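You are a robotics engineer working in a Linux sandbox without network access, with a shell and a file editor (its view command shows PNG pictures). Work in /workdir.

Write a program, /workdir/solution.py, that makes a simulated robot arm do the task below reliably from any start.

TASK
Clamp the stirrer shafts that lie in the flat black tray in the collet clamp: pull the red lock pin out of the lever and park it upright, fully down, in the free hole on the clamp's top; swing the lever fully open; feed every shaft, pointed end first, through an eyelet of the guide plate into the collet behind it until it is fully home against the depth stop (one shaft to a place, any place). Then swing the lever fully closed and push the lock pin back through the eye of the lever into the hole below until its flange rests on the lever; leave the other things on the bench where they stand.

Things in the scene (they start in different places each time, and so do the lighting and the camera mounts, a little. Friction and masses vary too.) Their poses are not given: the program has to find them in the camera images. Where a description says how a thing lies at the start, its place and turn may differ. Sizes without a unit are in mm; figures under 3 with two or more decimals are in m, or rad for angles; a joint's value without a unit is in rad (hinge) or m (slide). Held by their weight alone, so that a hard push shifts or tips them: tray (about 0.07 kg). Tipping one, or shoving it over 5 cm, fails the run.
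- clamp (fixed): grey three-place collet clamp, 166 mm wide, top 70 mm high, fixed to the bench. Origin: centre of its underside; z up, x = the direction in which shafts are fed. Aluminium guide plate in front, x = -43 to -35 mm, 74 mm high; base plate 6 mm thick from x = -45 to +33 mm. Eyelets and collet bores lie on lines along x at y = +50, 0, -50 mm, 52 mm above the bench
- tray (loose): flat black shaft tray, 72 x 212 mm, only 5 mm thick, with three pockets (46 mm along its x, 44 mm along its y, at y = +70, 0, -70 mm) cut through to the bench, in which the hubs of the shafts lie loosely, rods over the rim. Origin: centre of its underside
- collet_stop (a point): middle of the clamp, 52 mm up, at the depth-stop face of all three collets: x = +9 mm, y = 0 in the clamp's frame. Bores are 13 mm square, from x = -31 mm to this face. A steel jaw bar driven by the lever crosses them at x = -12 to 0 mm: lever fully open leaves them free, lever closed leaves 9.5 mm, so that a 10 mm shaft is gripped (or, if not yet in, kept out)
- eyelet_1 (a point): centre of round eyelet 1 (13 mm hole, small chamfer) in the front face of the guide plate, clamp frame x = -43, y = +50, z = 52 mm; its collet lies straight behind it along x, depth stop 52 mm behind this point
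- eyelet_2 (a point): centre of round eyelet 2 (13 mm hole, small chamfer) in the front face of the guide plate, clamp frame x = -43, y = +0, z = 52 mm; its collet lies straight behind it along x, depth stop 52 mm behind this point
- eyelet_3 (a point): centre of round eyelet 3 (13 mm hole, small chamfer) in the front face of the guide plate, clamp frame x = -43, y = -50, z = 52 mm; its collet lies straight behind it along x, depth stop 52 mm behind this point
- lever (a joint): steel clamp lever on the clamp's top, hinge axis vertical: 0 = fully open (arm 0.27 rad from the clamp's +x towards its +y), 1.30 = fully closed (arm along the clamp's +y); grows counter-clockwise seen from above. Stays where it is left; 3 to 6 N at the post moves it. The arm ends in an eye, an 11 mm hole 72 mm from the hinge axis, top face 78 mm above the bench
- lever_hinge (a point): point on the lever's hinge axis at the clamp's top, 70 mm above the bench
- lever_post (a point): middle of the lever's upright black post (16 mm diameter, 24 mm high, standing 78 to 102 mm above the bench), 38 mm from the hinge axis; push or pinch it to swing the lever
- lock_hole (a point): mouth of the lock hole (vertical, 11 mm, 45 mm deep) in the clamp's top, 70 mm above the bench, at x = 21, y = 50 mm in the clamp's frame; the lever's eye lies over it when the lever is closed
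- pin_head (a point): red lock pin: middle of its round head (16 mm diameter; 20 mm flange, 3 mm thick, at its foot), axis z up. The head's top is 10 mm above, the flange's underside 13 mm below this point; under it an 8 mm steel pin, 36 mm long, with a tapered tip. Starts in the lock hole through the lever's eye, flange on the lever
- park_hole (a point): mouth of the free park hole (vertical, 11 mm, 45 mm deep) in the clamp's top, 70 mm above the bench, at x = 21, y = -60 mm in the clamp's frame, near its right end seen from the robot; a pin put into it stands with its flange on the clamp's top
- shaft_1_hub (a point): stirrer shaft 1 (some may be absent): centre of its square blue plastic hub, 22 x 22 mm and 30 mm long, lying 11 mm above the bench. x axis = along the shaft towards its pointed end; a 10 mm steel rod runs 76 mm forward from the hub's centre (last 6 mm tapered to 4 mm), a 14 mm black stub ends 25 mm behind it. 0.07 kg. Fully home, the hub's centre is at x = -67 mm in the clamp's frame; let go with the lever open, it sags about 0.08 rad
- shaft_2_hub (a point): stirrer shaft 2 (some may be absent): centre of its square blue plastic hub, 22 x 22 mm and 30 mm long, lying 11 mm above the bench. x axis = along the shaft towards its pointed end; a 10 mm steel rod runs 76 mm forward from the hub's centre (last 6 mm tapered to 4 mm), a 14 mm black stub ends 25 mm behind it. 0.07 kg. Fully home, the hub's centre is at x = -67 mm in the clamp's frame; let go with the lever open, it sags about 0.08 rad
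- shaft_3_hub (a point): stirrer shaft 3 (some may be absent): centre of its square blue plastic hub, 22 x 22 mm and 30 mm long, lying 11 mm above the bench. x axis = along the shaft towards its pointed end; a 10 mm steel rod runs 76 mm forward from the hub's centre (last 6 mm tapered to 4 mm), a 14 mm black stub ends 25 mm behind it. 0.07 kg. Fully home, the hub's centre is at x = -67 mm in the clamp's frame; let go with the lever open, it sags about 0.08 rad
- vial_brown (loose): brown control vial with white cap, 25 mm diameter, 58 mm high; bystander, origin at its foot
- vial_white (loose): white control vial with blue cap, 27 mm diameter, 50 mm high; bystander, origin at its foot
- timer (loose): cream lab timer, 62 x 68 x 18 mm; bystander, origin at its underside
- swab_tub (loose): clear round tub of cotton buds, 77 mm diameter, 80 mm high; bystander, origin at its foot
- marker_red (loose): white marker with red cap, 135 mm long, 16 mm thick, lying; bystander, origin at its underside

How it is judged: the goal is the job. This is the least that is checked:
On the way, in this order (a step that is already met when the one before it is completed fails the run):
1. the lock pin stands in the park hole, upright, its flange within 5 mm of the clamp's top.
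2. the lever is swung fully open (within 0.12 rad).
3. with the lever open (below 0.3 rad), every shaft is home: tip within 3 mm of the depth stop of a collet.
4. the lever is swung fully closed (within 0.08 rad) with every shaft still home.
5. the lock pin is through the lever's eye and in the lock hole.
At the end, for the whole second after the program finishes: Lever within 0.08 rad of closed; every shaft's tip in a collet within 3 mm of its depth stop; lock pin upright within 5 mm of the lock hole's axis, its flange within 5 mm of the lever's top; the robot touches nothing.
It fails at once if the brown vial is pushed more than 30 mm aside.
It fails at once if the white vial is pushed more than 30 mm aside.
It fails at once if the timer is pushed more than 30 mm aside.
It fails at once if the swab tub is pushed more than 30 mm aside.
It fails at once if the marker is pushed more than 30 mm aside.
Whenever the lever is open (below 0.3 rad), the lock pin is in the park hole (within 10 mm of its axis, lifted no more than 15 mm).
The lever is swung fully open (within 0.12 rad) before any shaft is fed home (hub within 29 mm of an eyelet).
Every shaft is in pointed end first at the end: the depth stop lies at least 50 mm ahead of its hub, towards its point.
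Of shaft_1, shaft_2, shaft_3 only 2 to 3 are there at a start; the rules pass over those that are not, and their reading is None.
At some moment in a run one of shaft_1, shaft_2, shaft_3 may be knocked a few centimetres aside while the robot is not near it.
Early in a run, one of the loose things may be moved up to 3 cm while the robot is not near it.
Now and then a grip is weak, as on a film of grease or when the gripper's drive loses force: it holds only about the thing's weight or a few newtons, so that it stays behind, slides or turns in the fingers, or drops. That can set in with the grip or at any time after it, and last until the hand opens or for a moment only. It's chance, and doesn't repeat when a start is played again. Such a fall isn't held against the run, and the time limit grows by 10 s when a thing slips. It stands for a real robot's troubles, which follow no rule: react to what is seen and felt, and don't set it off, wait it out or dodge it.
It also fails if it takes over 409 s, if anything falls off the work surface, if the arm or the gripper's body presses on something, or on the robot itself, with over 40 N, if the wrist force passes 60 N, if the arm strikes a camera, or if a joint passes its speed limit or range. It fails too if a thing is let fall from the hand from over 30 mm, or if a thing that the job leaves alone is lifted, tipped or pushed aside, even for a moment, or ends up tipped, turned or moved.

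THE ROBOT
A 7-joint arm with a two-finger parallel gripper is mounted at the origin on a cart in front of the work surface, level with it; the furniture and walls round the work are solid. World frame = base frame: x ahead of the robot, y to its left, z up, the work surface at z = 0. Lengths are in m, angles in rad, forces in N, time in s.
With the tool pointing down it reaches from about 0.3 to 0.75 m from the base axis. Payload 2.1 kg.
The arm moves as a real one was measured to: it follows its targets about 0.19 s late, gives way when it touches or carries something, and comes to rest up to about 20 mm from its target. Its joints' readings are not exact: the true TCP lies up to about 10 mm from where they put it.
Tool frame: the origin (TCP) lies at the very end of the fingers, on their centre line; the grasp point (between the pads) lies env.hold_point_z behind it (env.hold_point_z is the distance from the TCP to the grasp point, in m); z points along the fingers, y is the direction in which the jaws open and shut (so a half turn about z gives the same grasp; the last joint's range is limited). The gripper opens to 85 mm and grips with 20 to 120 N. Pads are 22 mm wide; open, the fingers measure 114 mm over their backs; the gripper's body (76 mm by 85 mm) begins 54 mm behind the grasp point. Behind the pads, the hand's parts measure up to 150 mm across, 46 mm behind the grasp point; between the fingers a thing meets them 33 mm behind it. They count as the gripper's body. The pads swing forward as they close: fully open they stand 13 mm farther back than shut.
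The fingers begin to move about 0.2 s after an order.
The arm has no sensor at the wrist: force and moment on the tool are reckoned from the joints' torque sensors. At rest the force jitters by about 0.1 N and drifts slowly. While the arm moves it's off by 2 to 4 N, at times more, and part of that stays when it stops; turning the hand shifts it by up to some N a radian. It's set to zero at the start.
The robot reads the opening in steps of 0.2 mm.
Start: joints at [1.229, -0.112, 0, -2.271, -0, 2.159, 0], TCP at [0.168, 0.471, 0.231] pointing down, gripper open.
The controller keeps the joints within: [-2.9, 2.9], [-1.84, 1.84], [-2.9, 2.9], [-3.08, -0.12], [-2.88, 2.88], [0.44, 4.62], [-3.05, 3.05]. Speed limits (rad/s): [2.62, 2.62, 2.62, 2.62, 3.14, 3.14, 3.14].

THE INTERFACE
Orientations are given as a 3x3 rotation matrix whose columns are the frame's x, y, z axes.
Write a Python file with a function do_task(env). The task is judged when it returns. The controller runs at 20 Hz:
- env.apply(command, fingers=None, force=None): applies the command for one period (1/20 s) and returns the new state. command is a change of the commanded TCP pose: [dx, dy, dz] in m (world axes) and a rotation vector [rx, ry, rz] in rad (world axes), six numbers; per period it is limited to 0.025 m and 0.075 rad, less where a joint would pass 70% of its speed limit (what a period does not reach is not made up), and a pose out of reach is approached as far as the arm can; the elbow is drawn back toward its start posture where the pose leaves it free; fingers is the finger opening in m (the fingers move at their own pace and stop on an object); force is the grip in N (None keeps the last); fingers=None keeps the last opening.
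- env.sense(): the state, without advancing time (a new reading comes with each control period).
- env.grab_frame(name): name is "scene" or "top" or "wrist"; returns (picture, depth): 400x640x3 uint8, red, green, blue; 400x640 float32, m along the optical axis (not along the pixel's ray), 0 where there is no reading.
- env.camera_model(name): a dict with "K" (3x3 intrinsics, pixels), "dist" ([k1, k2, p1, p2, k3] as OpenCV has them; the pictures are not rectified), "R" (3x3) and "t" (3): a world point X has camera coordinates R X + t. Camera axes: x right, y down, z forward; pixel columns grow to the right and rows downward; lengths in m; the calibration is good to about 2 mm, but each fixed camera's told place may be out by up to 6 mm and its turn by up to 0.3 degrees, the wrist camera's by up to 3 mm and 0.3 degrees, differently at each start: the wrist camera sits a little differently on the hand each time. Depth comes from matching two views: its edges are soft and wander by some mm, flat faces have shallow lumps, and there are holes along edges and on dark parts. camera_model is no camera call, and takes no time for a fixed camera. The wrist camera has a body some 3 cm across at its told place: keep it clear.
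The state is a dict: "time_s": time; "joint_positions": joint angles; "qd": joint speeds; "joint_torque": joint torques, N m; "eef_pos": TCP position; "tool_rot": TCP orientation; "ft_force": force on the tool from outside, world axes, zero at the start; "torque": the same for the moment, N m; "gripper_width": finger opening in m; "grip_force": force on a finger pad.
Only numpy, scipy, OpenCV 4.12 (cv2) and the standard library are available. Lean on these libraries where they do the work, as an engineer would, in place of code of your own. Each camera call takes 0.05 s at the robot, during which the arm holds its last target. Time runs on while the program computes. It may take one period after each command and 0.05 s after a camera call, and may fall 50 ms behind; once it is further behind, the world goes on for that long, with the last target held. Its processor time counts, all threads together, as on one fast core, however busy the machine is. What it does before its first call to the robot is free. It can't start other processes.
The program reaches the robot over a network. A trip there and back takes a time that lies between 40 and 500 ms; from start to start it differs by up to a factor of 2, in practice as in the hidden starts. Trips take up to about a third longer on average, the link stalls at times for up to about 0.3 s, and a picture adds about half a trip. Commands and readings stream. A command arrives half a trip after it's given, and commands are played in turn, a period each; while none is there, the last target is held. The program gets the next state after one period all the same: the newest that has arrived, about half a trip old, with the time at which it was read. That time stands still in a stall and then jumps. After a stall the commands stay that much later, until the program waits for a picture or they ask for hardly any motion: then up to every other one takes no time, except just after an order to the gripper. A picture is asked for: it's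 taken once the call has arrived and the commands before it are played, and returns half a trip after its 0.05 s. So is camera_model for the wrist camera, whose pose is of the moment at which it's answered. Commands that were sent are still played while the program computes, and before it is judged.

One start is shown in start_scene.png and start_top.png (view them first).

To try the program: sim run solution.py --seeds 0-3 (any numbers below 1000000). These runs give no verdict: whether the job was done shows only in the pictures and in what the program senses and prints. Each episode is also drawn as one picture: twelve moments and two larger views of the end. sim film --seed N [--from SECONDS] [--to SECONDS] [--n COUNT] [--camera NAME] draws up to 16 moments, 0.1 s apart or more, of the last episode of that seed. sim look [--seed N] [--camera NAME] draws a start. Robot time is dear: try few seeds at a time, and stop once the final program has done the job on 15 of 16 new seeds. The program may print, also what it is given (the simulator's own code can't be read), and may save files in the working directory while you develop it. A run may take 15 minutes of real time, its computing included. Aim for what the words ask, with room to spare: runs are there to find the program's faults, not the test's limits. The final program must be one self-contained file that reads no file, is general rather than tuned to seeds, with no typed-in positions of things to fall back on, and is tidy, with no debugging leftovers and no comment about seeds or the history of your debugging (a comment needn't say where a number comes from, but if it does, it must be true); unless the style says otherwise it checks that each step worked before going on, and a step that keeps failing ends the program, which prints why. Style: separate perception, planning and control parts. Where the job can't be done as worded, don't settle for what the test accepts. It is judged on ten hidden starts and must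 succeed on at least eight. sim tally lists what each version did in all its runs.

View /workdir/start_scene.png

View /workdir/start_top.png

```bash
cd /workdir; ls -la; sim --help; sim run --help; sim look --help; sim film --help; nproc; python3 -V; python3 -c "import matplotlib; print(1)"
```

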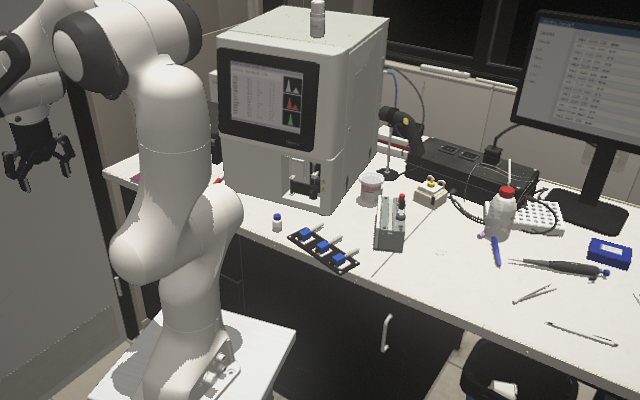

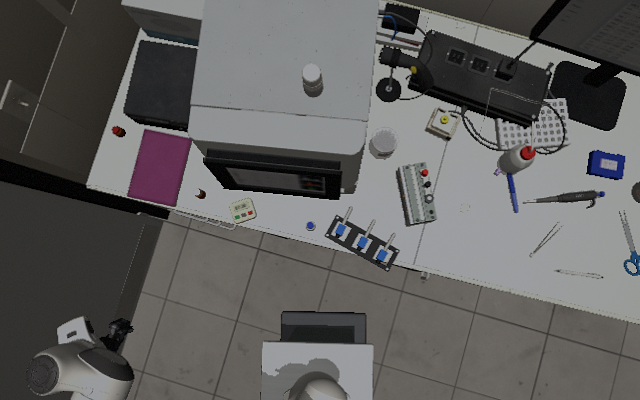

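```text
total 704
drwxr-xr-x  3 agent agent   4096 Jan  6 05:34 .
drwxr-xr-x 23 root  root    4096 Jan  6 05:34 ..
drwxr-xr-x  2 agent agent   4096 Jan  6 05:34 pics
-rw-r--r--  1 agent agent 349419 Jan  1  1970 start_scene.png
-rw-r--r--  1 agent agent 355317 Jan  1  1970 start_top.png
usage: sim [-h] {run,look,film,tally} ...

positional arguments:
  {run,look,film,tally}

options:
  -h, --help            show this help message and exit
usage: sim run [-h] [--seeds SEEDS] [--film] program

positional arguments:
  program

options:
  -h, --help     show this help message and exit
  --seeds SEEDS
  --film
usage: sim look [-h] [--seed SEED] [--camera CAMERA]

options:
  -h, --help       show this help message and exit
  --seed SEED
  --camera CAMERA
usage: sim film [-h] [--seed SEED] [--from START] [--to STOP] [--n N]
                [--camera CAMERA]

options:
  -h, --help       show this help message and exit
  --seed SEED
  --from START
  --to STOP
  --n N
  --camera CAMERA
4
Python 3.13.15
Traceback (most recent call last):
  File "<string>", line 1, in <module>
    import matplotlib; print(1)
    ^^^^^^^^^^^^^^^^^
ModuleNotFoundError: No module named 'matplotlib'
```

```bash
cd /workdir; for s in 0 1 2 3 4 5 6 7; do sim look --seed $s --camera top; done; sim look --seed 0 --camera wrist; sim look --seed 0; ls pics; python3 -c "import cv2,scipy,numpy;print(cv2.__version__,scipy.__version__,numpy.__version__)"; sim tally
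```

```text
picture: /workdir/pics/look_1.png
picture: /workdir/pics/look_2.png
picture: /workdir/pics/look_3.png
picture: /workdir/pics/look_4.png
picture: /workdir/pics/look_5.png
picture: /workdir/pics/look_6.png
picture: /workdir/pics/look_7.png
picture: /workdir/pics/look_8.png
picture: /workdir/pics/look_9.png
picture: /workdir/pics/look_10.png
look_1.png
look_10.png
look_2.png
look_3.png
look_4.png
look_5.png
look_6.png
look_7.png
look_8.png
look_9.png
4.12.0 1.16.1 2.3.5
no runs yet
```

```bash
cd /workdir; python3 -c "
import cv2,numpy as np
ims=[cv2.imread(f'pics/look_{i}.png') for i in range(1,9)]
print(ims[0].shape)
c=[cv2.resize(i[100:300,220:520],None,fx=2,fy=2,interpolation=cv2.INTER_CUBIC) for i in ims]
cv2.imwrite('m.png',np.vstack([np.hstack(c[:3]),np.hstack(c[3:6]),np.hstack(c[6:]+c[:1])]))"
```

View /workdir/m.png

View /workdir/pics/look_9.png

```text
(400, 640, 3)
```

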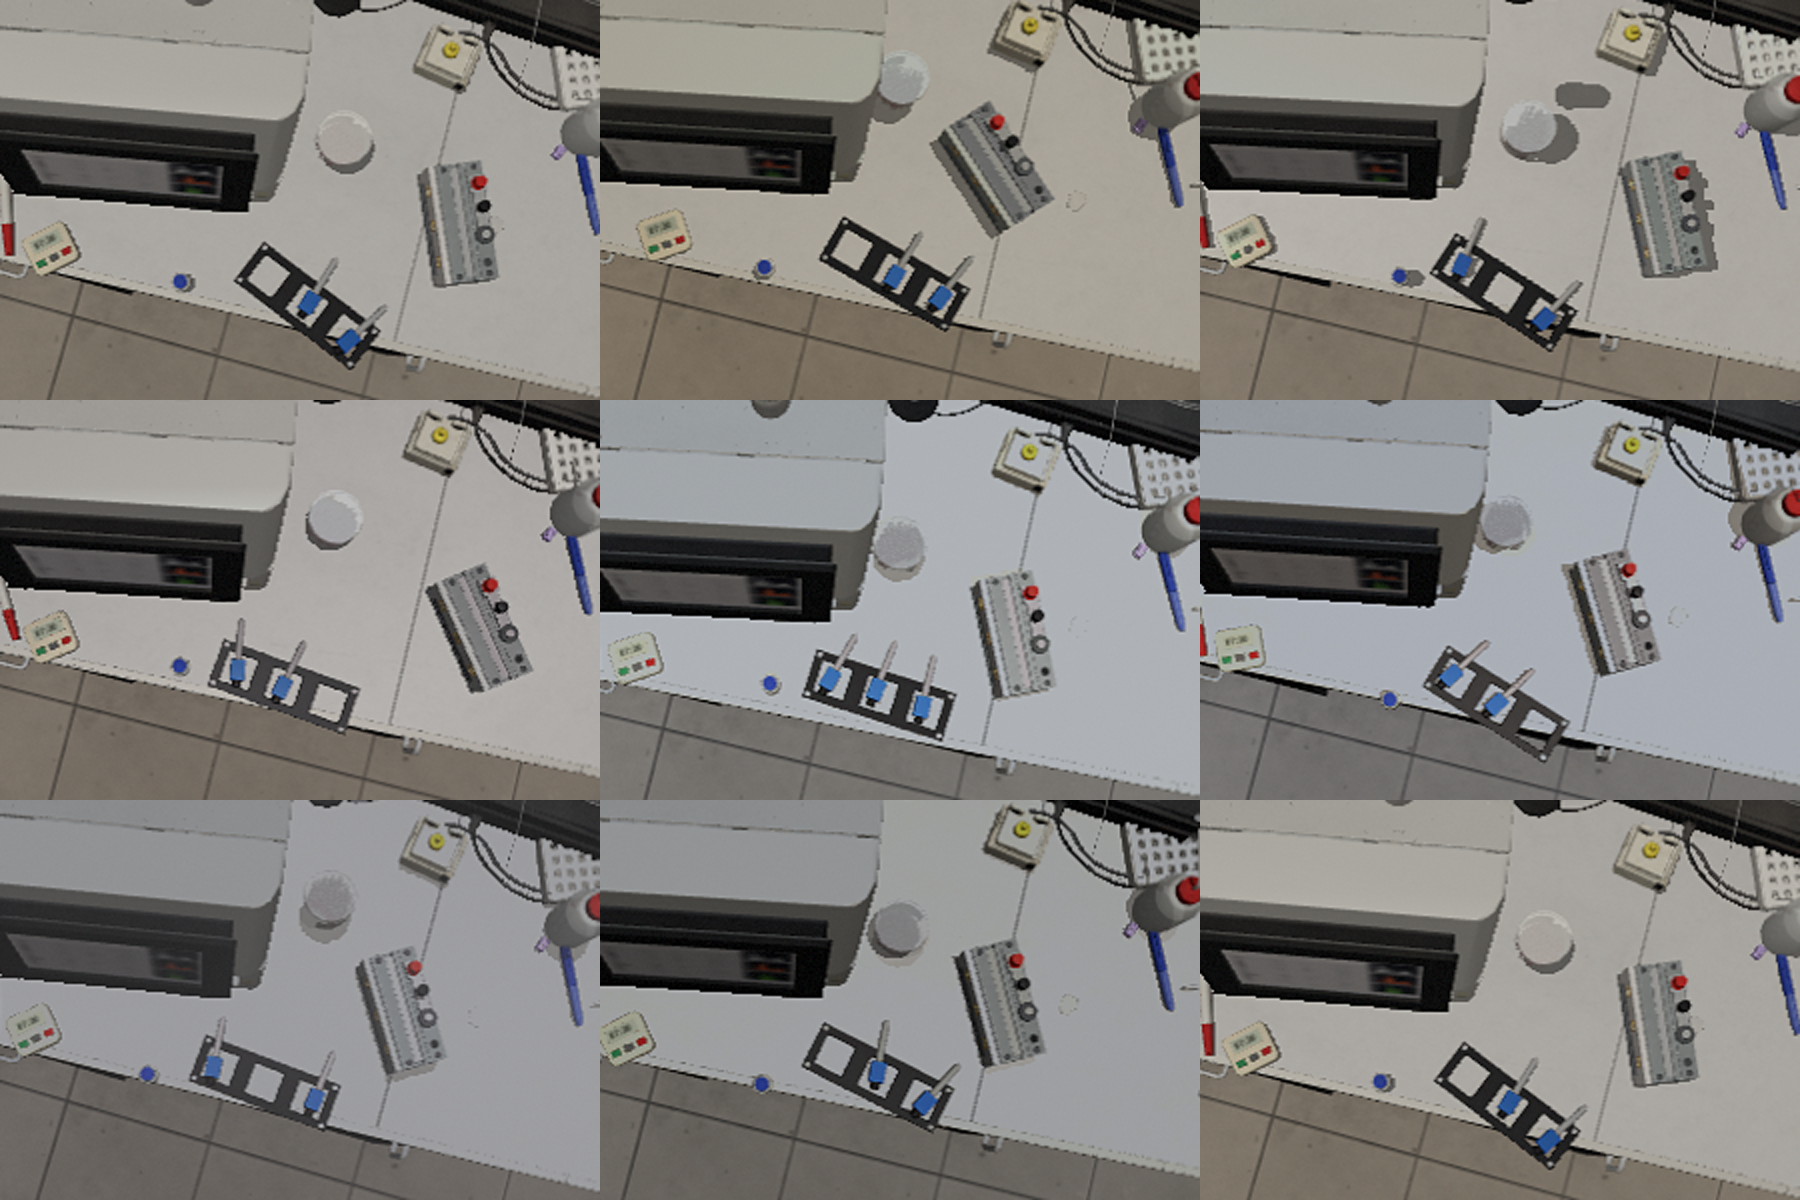

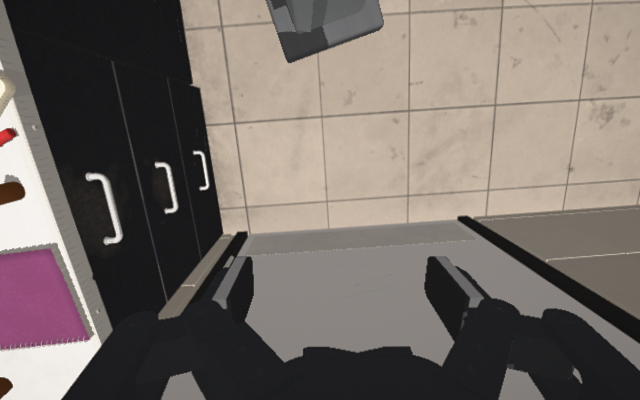

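```bash
cd /workdir; mkdir -p d; cat > p0.py <<'E'
import numpy as np, pickle, time
def do_task(env):
    out={}
    s=env.sense(); print(s, env.hold_point_z)
    for n in ("scene","top","wrist"):
        out[n]=(env.grab_frame(n),env.camera_model(n)); print(n,out[n][1], env.sense()['time_s'])
    out['s']=env.sense()
    pickle.dump(out,open('/workdir/d/p0_%d.pkl'%int(time.time()*1000%1e8),'wb'))
E
sim run p0.py --seeds 0; ls d
```

```text
seed 0: ran (3.73 s)
  peaks (forces smoothed over 0.04 s; joint_speed as a share of its limit): {'wrist_N': 0.04, 'joint_speed': 0.0}
  printed:
    {'time_s': 0.0, 'joint_positions': array([ 1.22899888e+00, -1.05229988e-01,  2.39791642e-06, -2.27039505e+00,
           -2.52098456e-07,  2.15937698e+00,  2.29089749e-06]), 'qd': array([-0.00261581, -0.00078934, -0.00195701,  0.00023064,  0.001383  ,
            0.00380781,  0.00025085]), 'joint_torque': array([ -0.03957282, -27.81224373,  -0.07627378,  23.29081942,
             0.65420006,   2.53262551,   0.04418025]), 'eef_pos': array([0.16744588, 0.47067354, 0.22832969]), 'tool_rot': array([[ 3.35175274e-01,  9.42153795e-01, -1.93959759e-03],
           [ 9.42138012e-01, -3.35180886e-01, -5.45339334e-03],
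           [-5.78805127e-03,  4.73991226e-07, -9.99983249e-01]]), 'ft_force': array([0., 0., 0.]), 'torque': array([-0.00378815, -0.00245031, -0.00569797]), 'grip_force': 0.0, 'gripper_width': 0.085436} 0.0187
    scene {'K': array([[527.66519328,   0.        , 309.60069892],
           [  0.        , 527.66519328, 194.65551947],
           [  0.        ,   0.        ,   1.        ]]), 'dist': array([0.05366304, 0.        , 0.        , 0.        , 0.        ]), 'R': array([[ 0.33305683, -0.94249338, -0.02791732],
           [-0.51798056, -0.1581426 , -0.84064681],
           [ 0.78788914,  0.29444379, -0.54086372]]), 't': array([-0.21800659,  0.33477729,  1.13043688])} 0.475
    top {'K': array([[511.98143826,   0.        , 327.16725755],
           [  0.        , 511.98143826, 205.5209098 ],
           [  0.        ,   0.        ,   1.        ]]), 'dist': array([-0.03900648,  0.        ,  0.        ,  0.        ,  0.        ]), 'R': array([[ 0.00264855, -0.99999482,  0.00182996],
           [-0.99229346, -0.00285484, -0.12387715],
           [ 0.12388173, -0.00148776, -0.99229587]]), 't': array([-0.01449071,  0.56559951,  1.42567904])} 1.1833
    wrist {'K': array([[292.51630336,   0.        , 316.23773334],
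           [  0.        , 292.51630336, 202.92889543],
           [  0.        ,   0.        ,   1.        ]]), 'dist': array([-0.02461247,  0.        ,  0.        ,  0.        ,  0.        ]), 'R': array([[-0.94207538,  0.33539813, -0.00143933],
           [ 0.32176155,  0.90496729,  0.27839488],
           [ 0.09467567,  0.26180584, -0.96046563]]), 't': array([ 0.01088099, -0.51464786,  0.23840551])} 2.2333
1 run
p0_14761703.pkl
```

```bash
cd /workdir; cat > a0.py <<'E'
import numpy as np,pickle,glob,cv2
np.set_printoptions(precision=4,suppress=True)
o=pickle.load(open(glob.glob('d/p0*')[0],'rb'))
s=o['s'];m=o['wrist'][1]
C=-m['R'].T@m['t'];Rt=s['tool_rot']
print('cam in tool',Rt.T@(C-s['eef_pos']));print(Rt.T@m['R'].T)
def cloud(f,m):
    im,d=f
    u,v=np.meshgrid(np.arange(640.),np.arange(400.))
    n=cv2.undistortPoints(np.stack([u,v],-1).reshape(-1,1,2),m['K'],m['dist']).reshape(400,640,2)
    P=np.dstack([n*d[...,None],d]);return (P-m['t'])@m['R']
outs=[]
for n in('top','scene'):
    P=cloud(*o[n]);im,d=o[n][0];print(n,-o[n][1]['R'].T@o[n][1]['t'])
    H=np.zeros((700,900,3),np.uint8);G=H.copy()
    ok=(d>0)&(P[...,2]>-.05);p=P[ok];c=im[ok];i=np.argsort(p[:,2]);p=p[i];c=c[i]
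    col=cv2.applyColorMap(np.clip(p[:,2]/.5*255,0,255).astype(np.uint8)[:,None],cv2.COLORMAP_TURBO)[:,0]
    for q,cc,hh in zip(p,c,col):
        xy=(int(450-q[1]*700),int(700-q[0]*700))
        cv2.circle(H,xy,1,[int(x) for x in hh],-1);cv2.circle(G,xy,1,[int(x) for x in cc[::-1]],-1)
    for I in(H,G):
        for k in range(-6,11):
            cv2.line(I,(450-k*70,0),(450-k*70,700),(90,90,90));cv2.line(I,(0,700-k*70),(900,700-k*70),(90,90,90))
            cv2.putText(I,str(k),(450-k*70,690),0,.5,(0,255,255));cv2.putText(I,str(k),(0,700-k*70),0,.5,(0,255,255))
    outs.append(np.hstack([G,H]))
cv2.imwrite('m.png',np.vstack(outs))
E
python3 a0.py
```

View /workdir/m.png

```text
cam in tool [-0.0725  0.0104 -0.1435]
[[ 0.0002  0.9588  0.2839]
 [-1.     -0.0002  0.0014]
 [ 0.0014 -0.2839  0.9588]]
top [ 0.3847 -0.0108  1.4848]
scene [-0.6446 -0.4854  0.8868]
```

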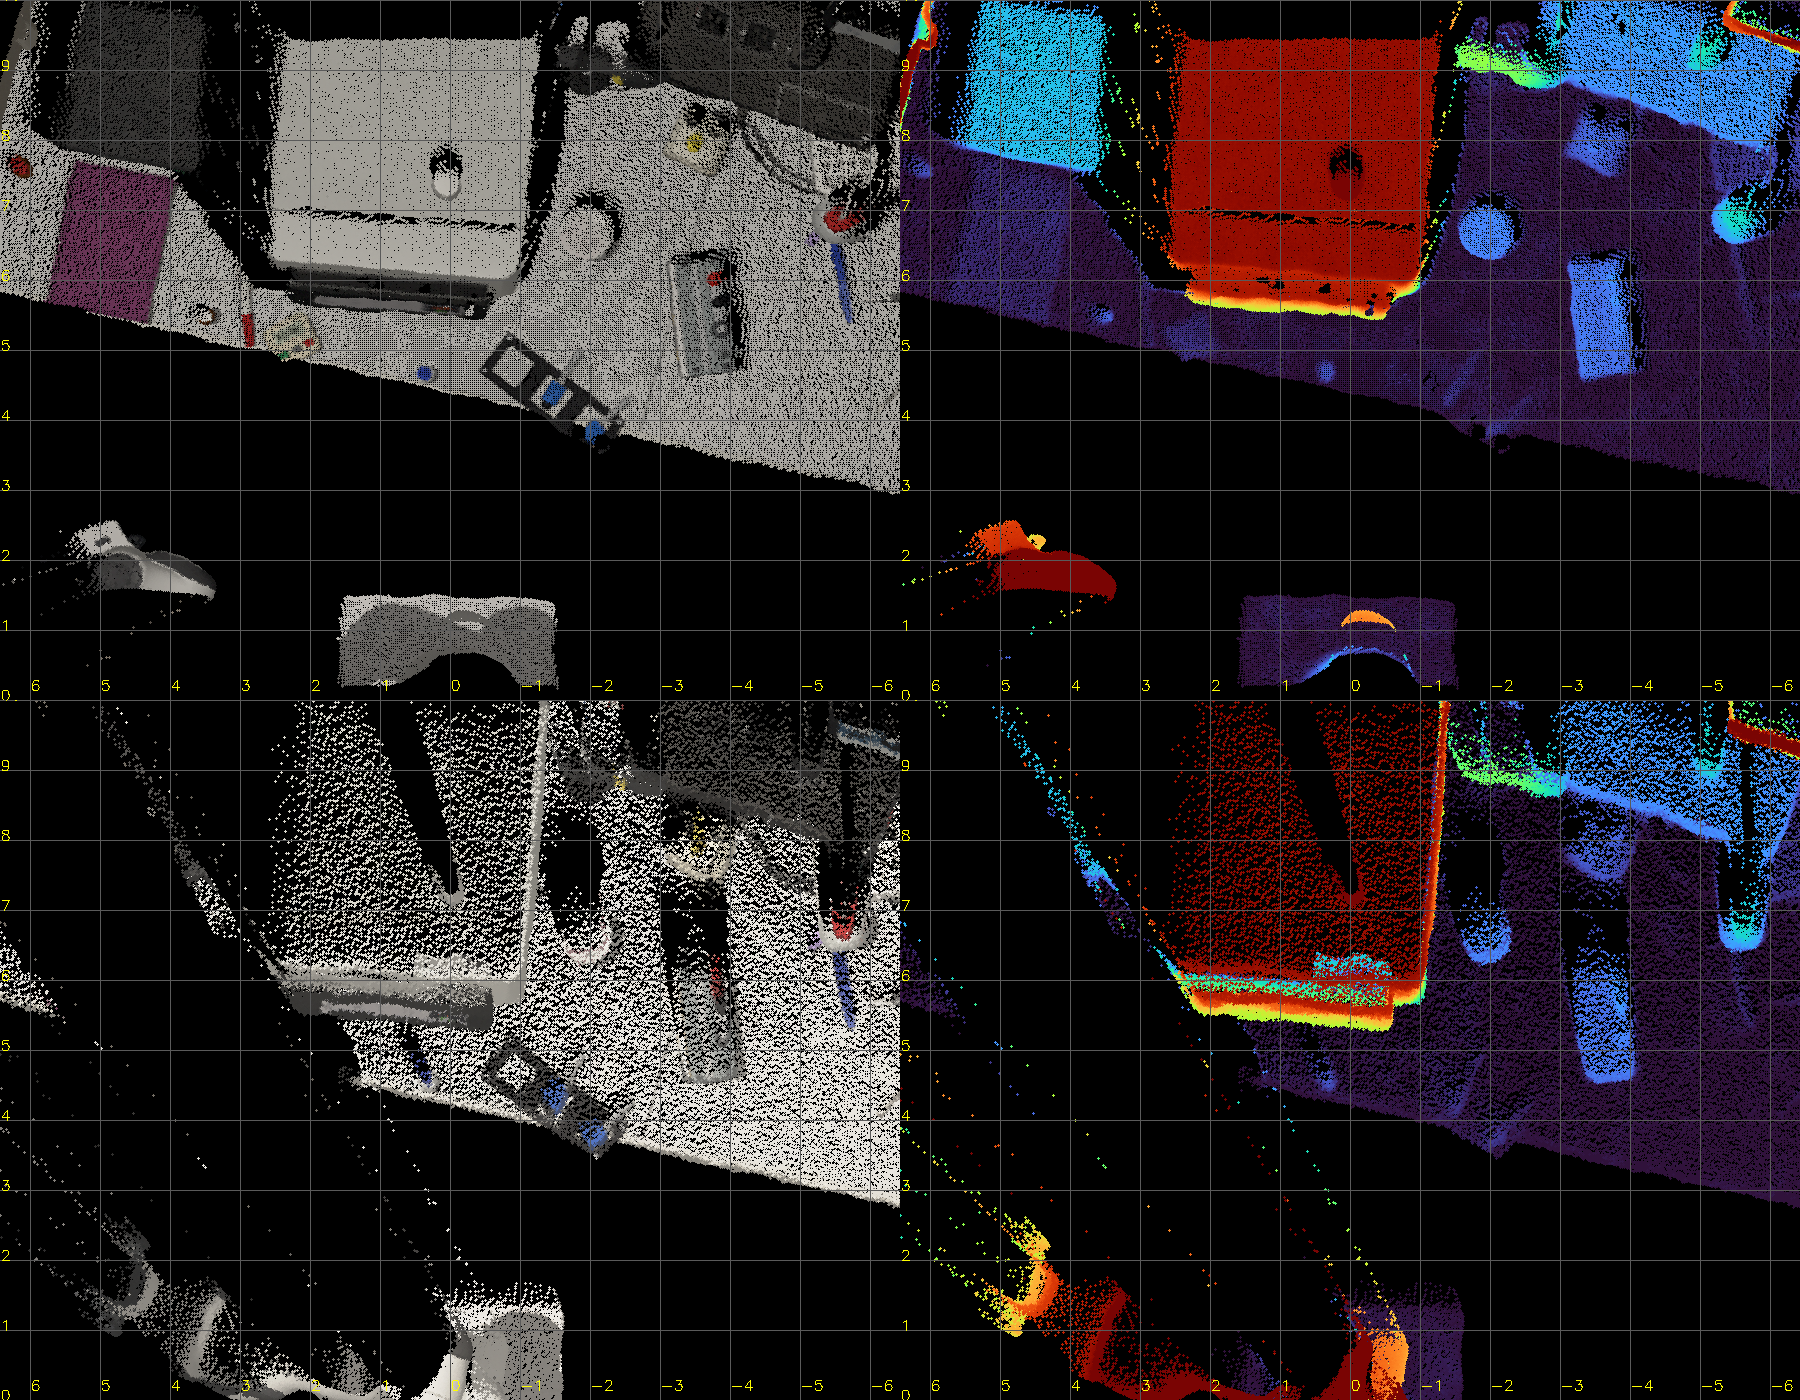

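```bash
cd /workdir; cat > rec.py <<'E'

# ---- development recorder (appended to the program under test) ----
import pickle as _pk, time as _tm, zlib as _z
class _Rec:
    def __init__(s, env):
        s.e=env; s.hold_point_z=env.hold_point_z; s.log=[]; s.frames=[]; s.models={}; s.notes=[]
    def apply(s,c,fingers=None,force=None):
        r=s.e.apply(c,fingers=fingers,force=force); s.log.append((np.array(c),fingers,force,r)); return r
    def sense(s): return s.e.sense()
    def grab_frame(s,n):
        f=s.e.grab_frame(n); s.frames.append((n,len(s.log),f,s.e.sense())); return f
    def camera_model(s,n):
        m=s.e.camera_model(n); s.models.setdefault(n,[]).append((m,s.e.sense())); return m
_inner=do_task
def do_task(env):
    r=_Rec(env)
    try: _inner(r)
    finally:
        name='/workdir/d/r%d.pkl'%int(_tm.time()*1000%1e9)
        _pk.dump(dict(log=r.log,frames=r.frames,models=r.models),open(name,'wb')); print('saved',name)
E
cat > e1.py <<'E'
import numpy as np, cv2
from scipy.spatial.transform import Rotation as Ro
def down(y): c,s=np.cos(y),np.sin(y); return np.array([[c,s,0],[s,-c,0],[0,0,-1.]])
class A:
    def __init__(s,env):
        s.env=env; s.s=env.sense(); s.p=np.array([.168,.471,.231]); s.R=down(1.229)
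    def step(s,p,R,**k):
        s.s=s.env.apply(np.r_[p-s.p,Ro.from_matrix(R@s.R.T).as_rotvec()],**k); s.p=p.copy(); s.R=R
    def move(s,p,R,v=.2):
        p=np.array(p);p0,R0=s.p,s.R; w=Ro.from_matrix(R@R0.T).as_rotvec()
        n=int(max(np.linalg.norm(p-p0)/v,np.linalg.norm(w)/.6,.3)*20)+1
        for i in range(1,n+1):
            u=i/n;u=u*u*(3-2*u); s.step(p0+u*(p-p0),Ro.from_rotvec(u*w).as_matrix()@R0)
    def wait(s,t,**k):
        for i in range(int(t*20)): s.step(s.p,s.R,**k)
    def err(s,p,R): return p-s.s['eef_pos'],Ro.from_matrix(R@s.s['tool_rot'].T).as_rotvec()
    def settle(s,p,R,t=3,g=.06):
        for i in range(int(t*20)):
            e,w=s.err(p,R); s.step(s.p+g*e,Ro.from_rotvec(g*w).as_matrix()@s.R)
    def go(s,p,R,pic=True):
        p=np.array(p);s.move(p,R);s.wait(1);a=s.err(p,R);s.settle(p,R);s.wait(.3);b=s.err(p,R)
        print(s.s['time_s'],np.round(np.r_[a]*1e3,1),np.round(np.r_[b]*1e3,1),s.s['ft_force'].round(1))
        if pic: s.env.grab_frame('wrist'); s.env.camera_model('wrist')
def do_task(env):
    a=A(env)
    for n in('top','scene','wrist'): env.grab_frame(n); env.camera_model(n)
    a.move([.33,.25,.25],down(.6)); a.move([.39,-.1,.22],down(-.4))
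    a.go([.43,-.17,.12],down(-.5))
    yaw=np.radians(-82);c=np.array([.55,-.36,0]);Rc=Ro.from_euler('z',yaw).as_matrix()
    W=lambda *q:c+Rc@np.array(q)
    a.move([.43,-.17,.17],down(-.5))
    a.go(W(-.03,0,.16),down(yaw))
    a.go(W(-.09,0,.10),down(yaw))
    a.move(W(-.03,0,.16),down(yaw))
    a.go(W(.0,.03,.17),down(yaw+np.pi/2))
    a.wait(1,fingers=.022)
    a.go(W(.021,.05,.125),down(yaw+np.pi/2))
    env.grab_frame('top');env.grab_frame('scene')
    p=a.p.copy();R=a.R
    for ax in np.eye(3):
        for d in(.012,-.012,0): a.move(p+ax*d,R,v=.012)
        a.wait(.5)
    a.wait(1,fingers=0.); env.grab_frame('wrist')
E
cat e1.py rec.py > t.py; sim run t.py --seeds 0
```

```text
seed 0: ran (58.66 s, 0.06 s of it while the program computed)
  peaks (forces smoothed over 0.04 s; joint_speed as a share of its limit): {'wrist_N': 1.99, 'joint_speed': 0.33}
  printed:
    10.3917 [  4.7  -0.6   6.2   9.7 -14.2  12.3] [-3.5  1.1 -0.3 -0.8  7.2 -5.8] [ 2.3 -6.6 -0.5]
    17.6417 [  2.3   1.9   5.8  19.8   7.1 -22.9] [ -1.1  -1.3  -0.7 -11.   -1.9   5.3] [ -0.6 -10.1  -1.9]
    23.55 [ -1.8  -2.1   8.6 -19.2  -6.9 -13.4] [ 2.7  0.7 -1.   2.9 -1.4  4.8] [ 0.5 -9.   0.1]
    32.275 [-0.3 -3.3  5.6  1.4 16.2 23.3] [-1.2 -0.3 -1.6 -7.1 -6.  -3.7] [ 3.2 -3.4  0.2]
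    39.0833 [  6.6  -3.    9.6  -8.4 -10.4   9.5] [-1.   0.7 -0.7  2.5  3.9 -1.9] [ 3.8 -2.6 -0.1]
    saved /workdir/d/r215629562.pkl
seed 0 drawn, picture: /workdir/pics/film_2_0.png
1 run
```

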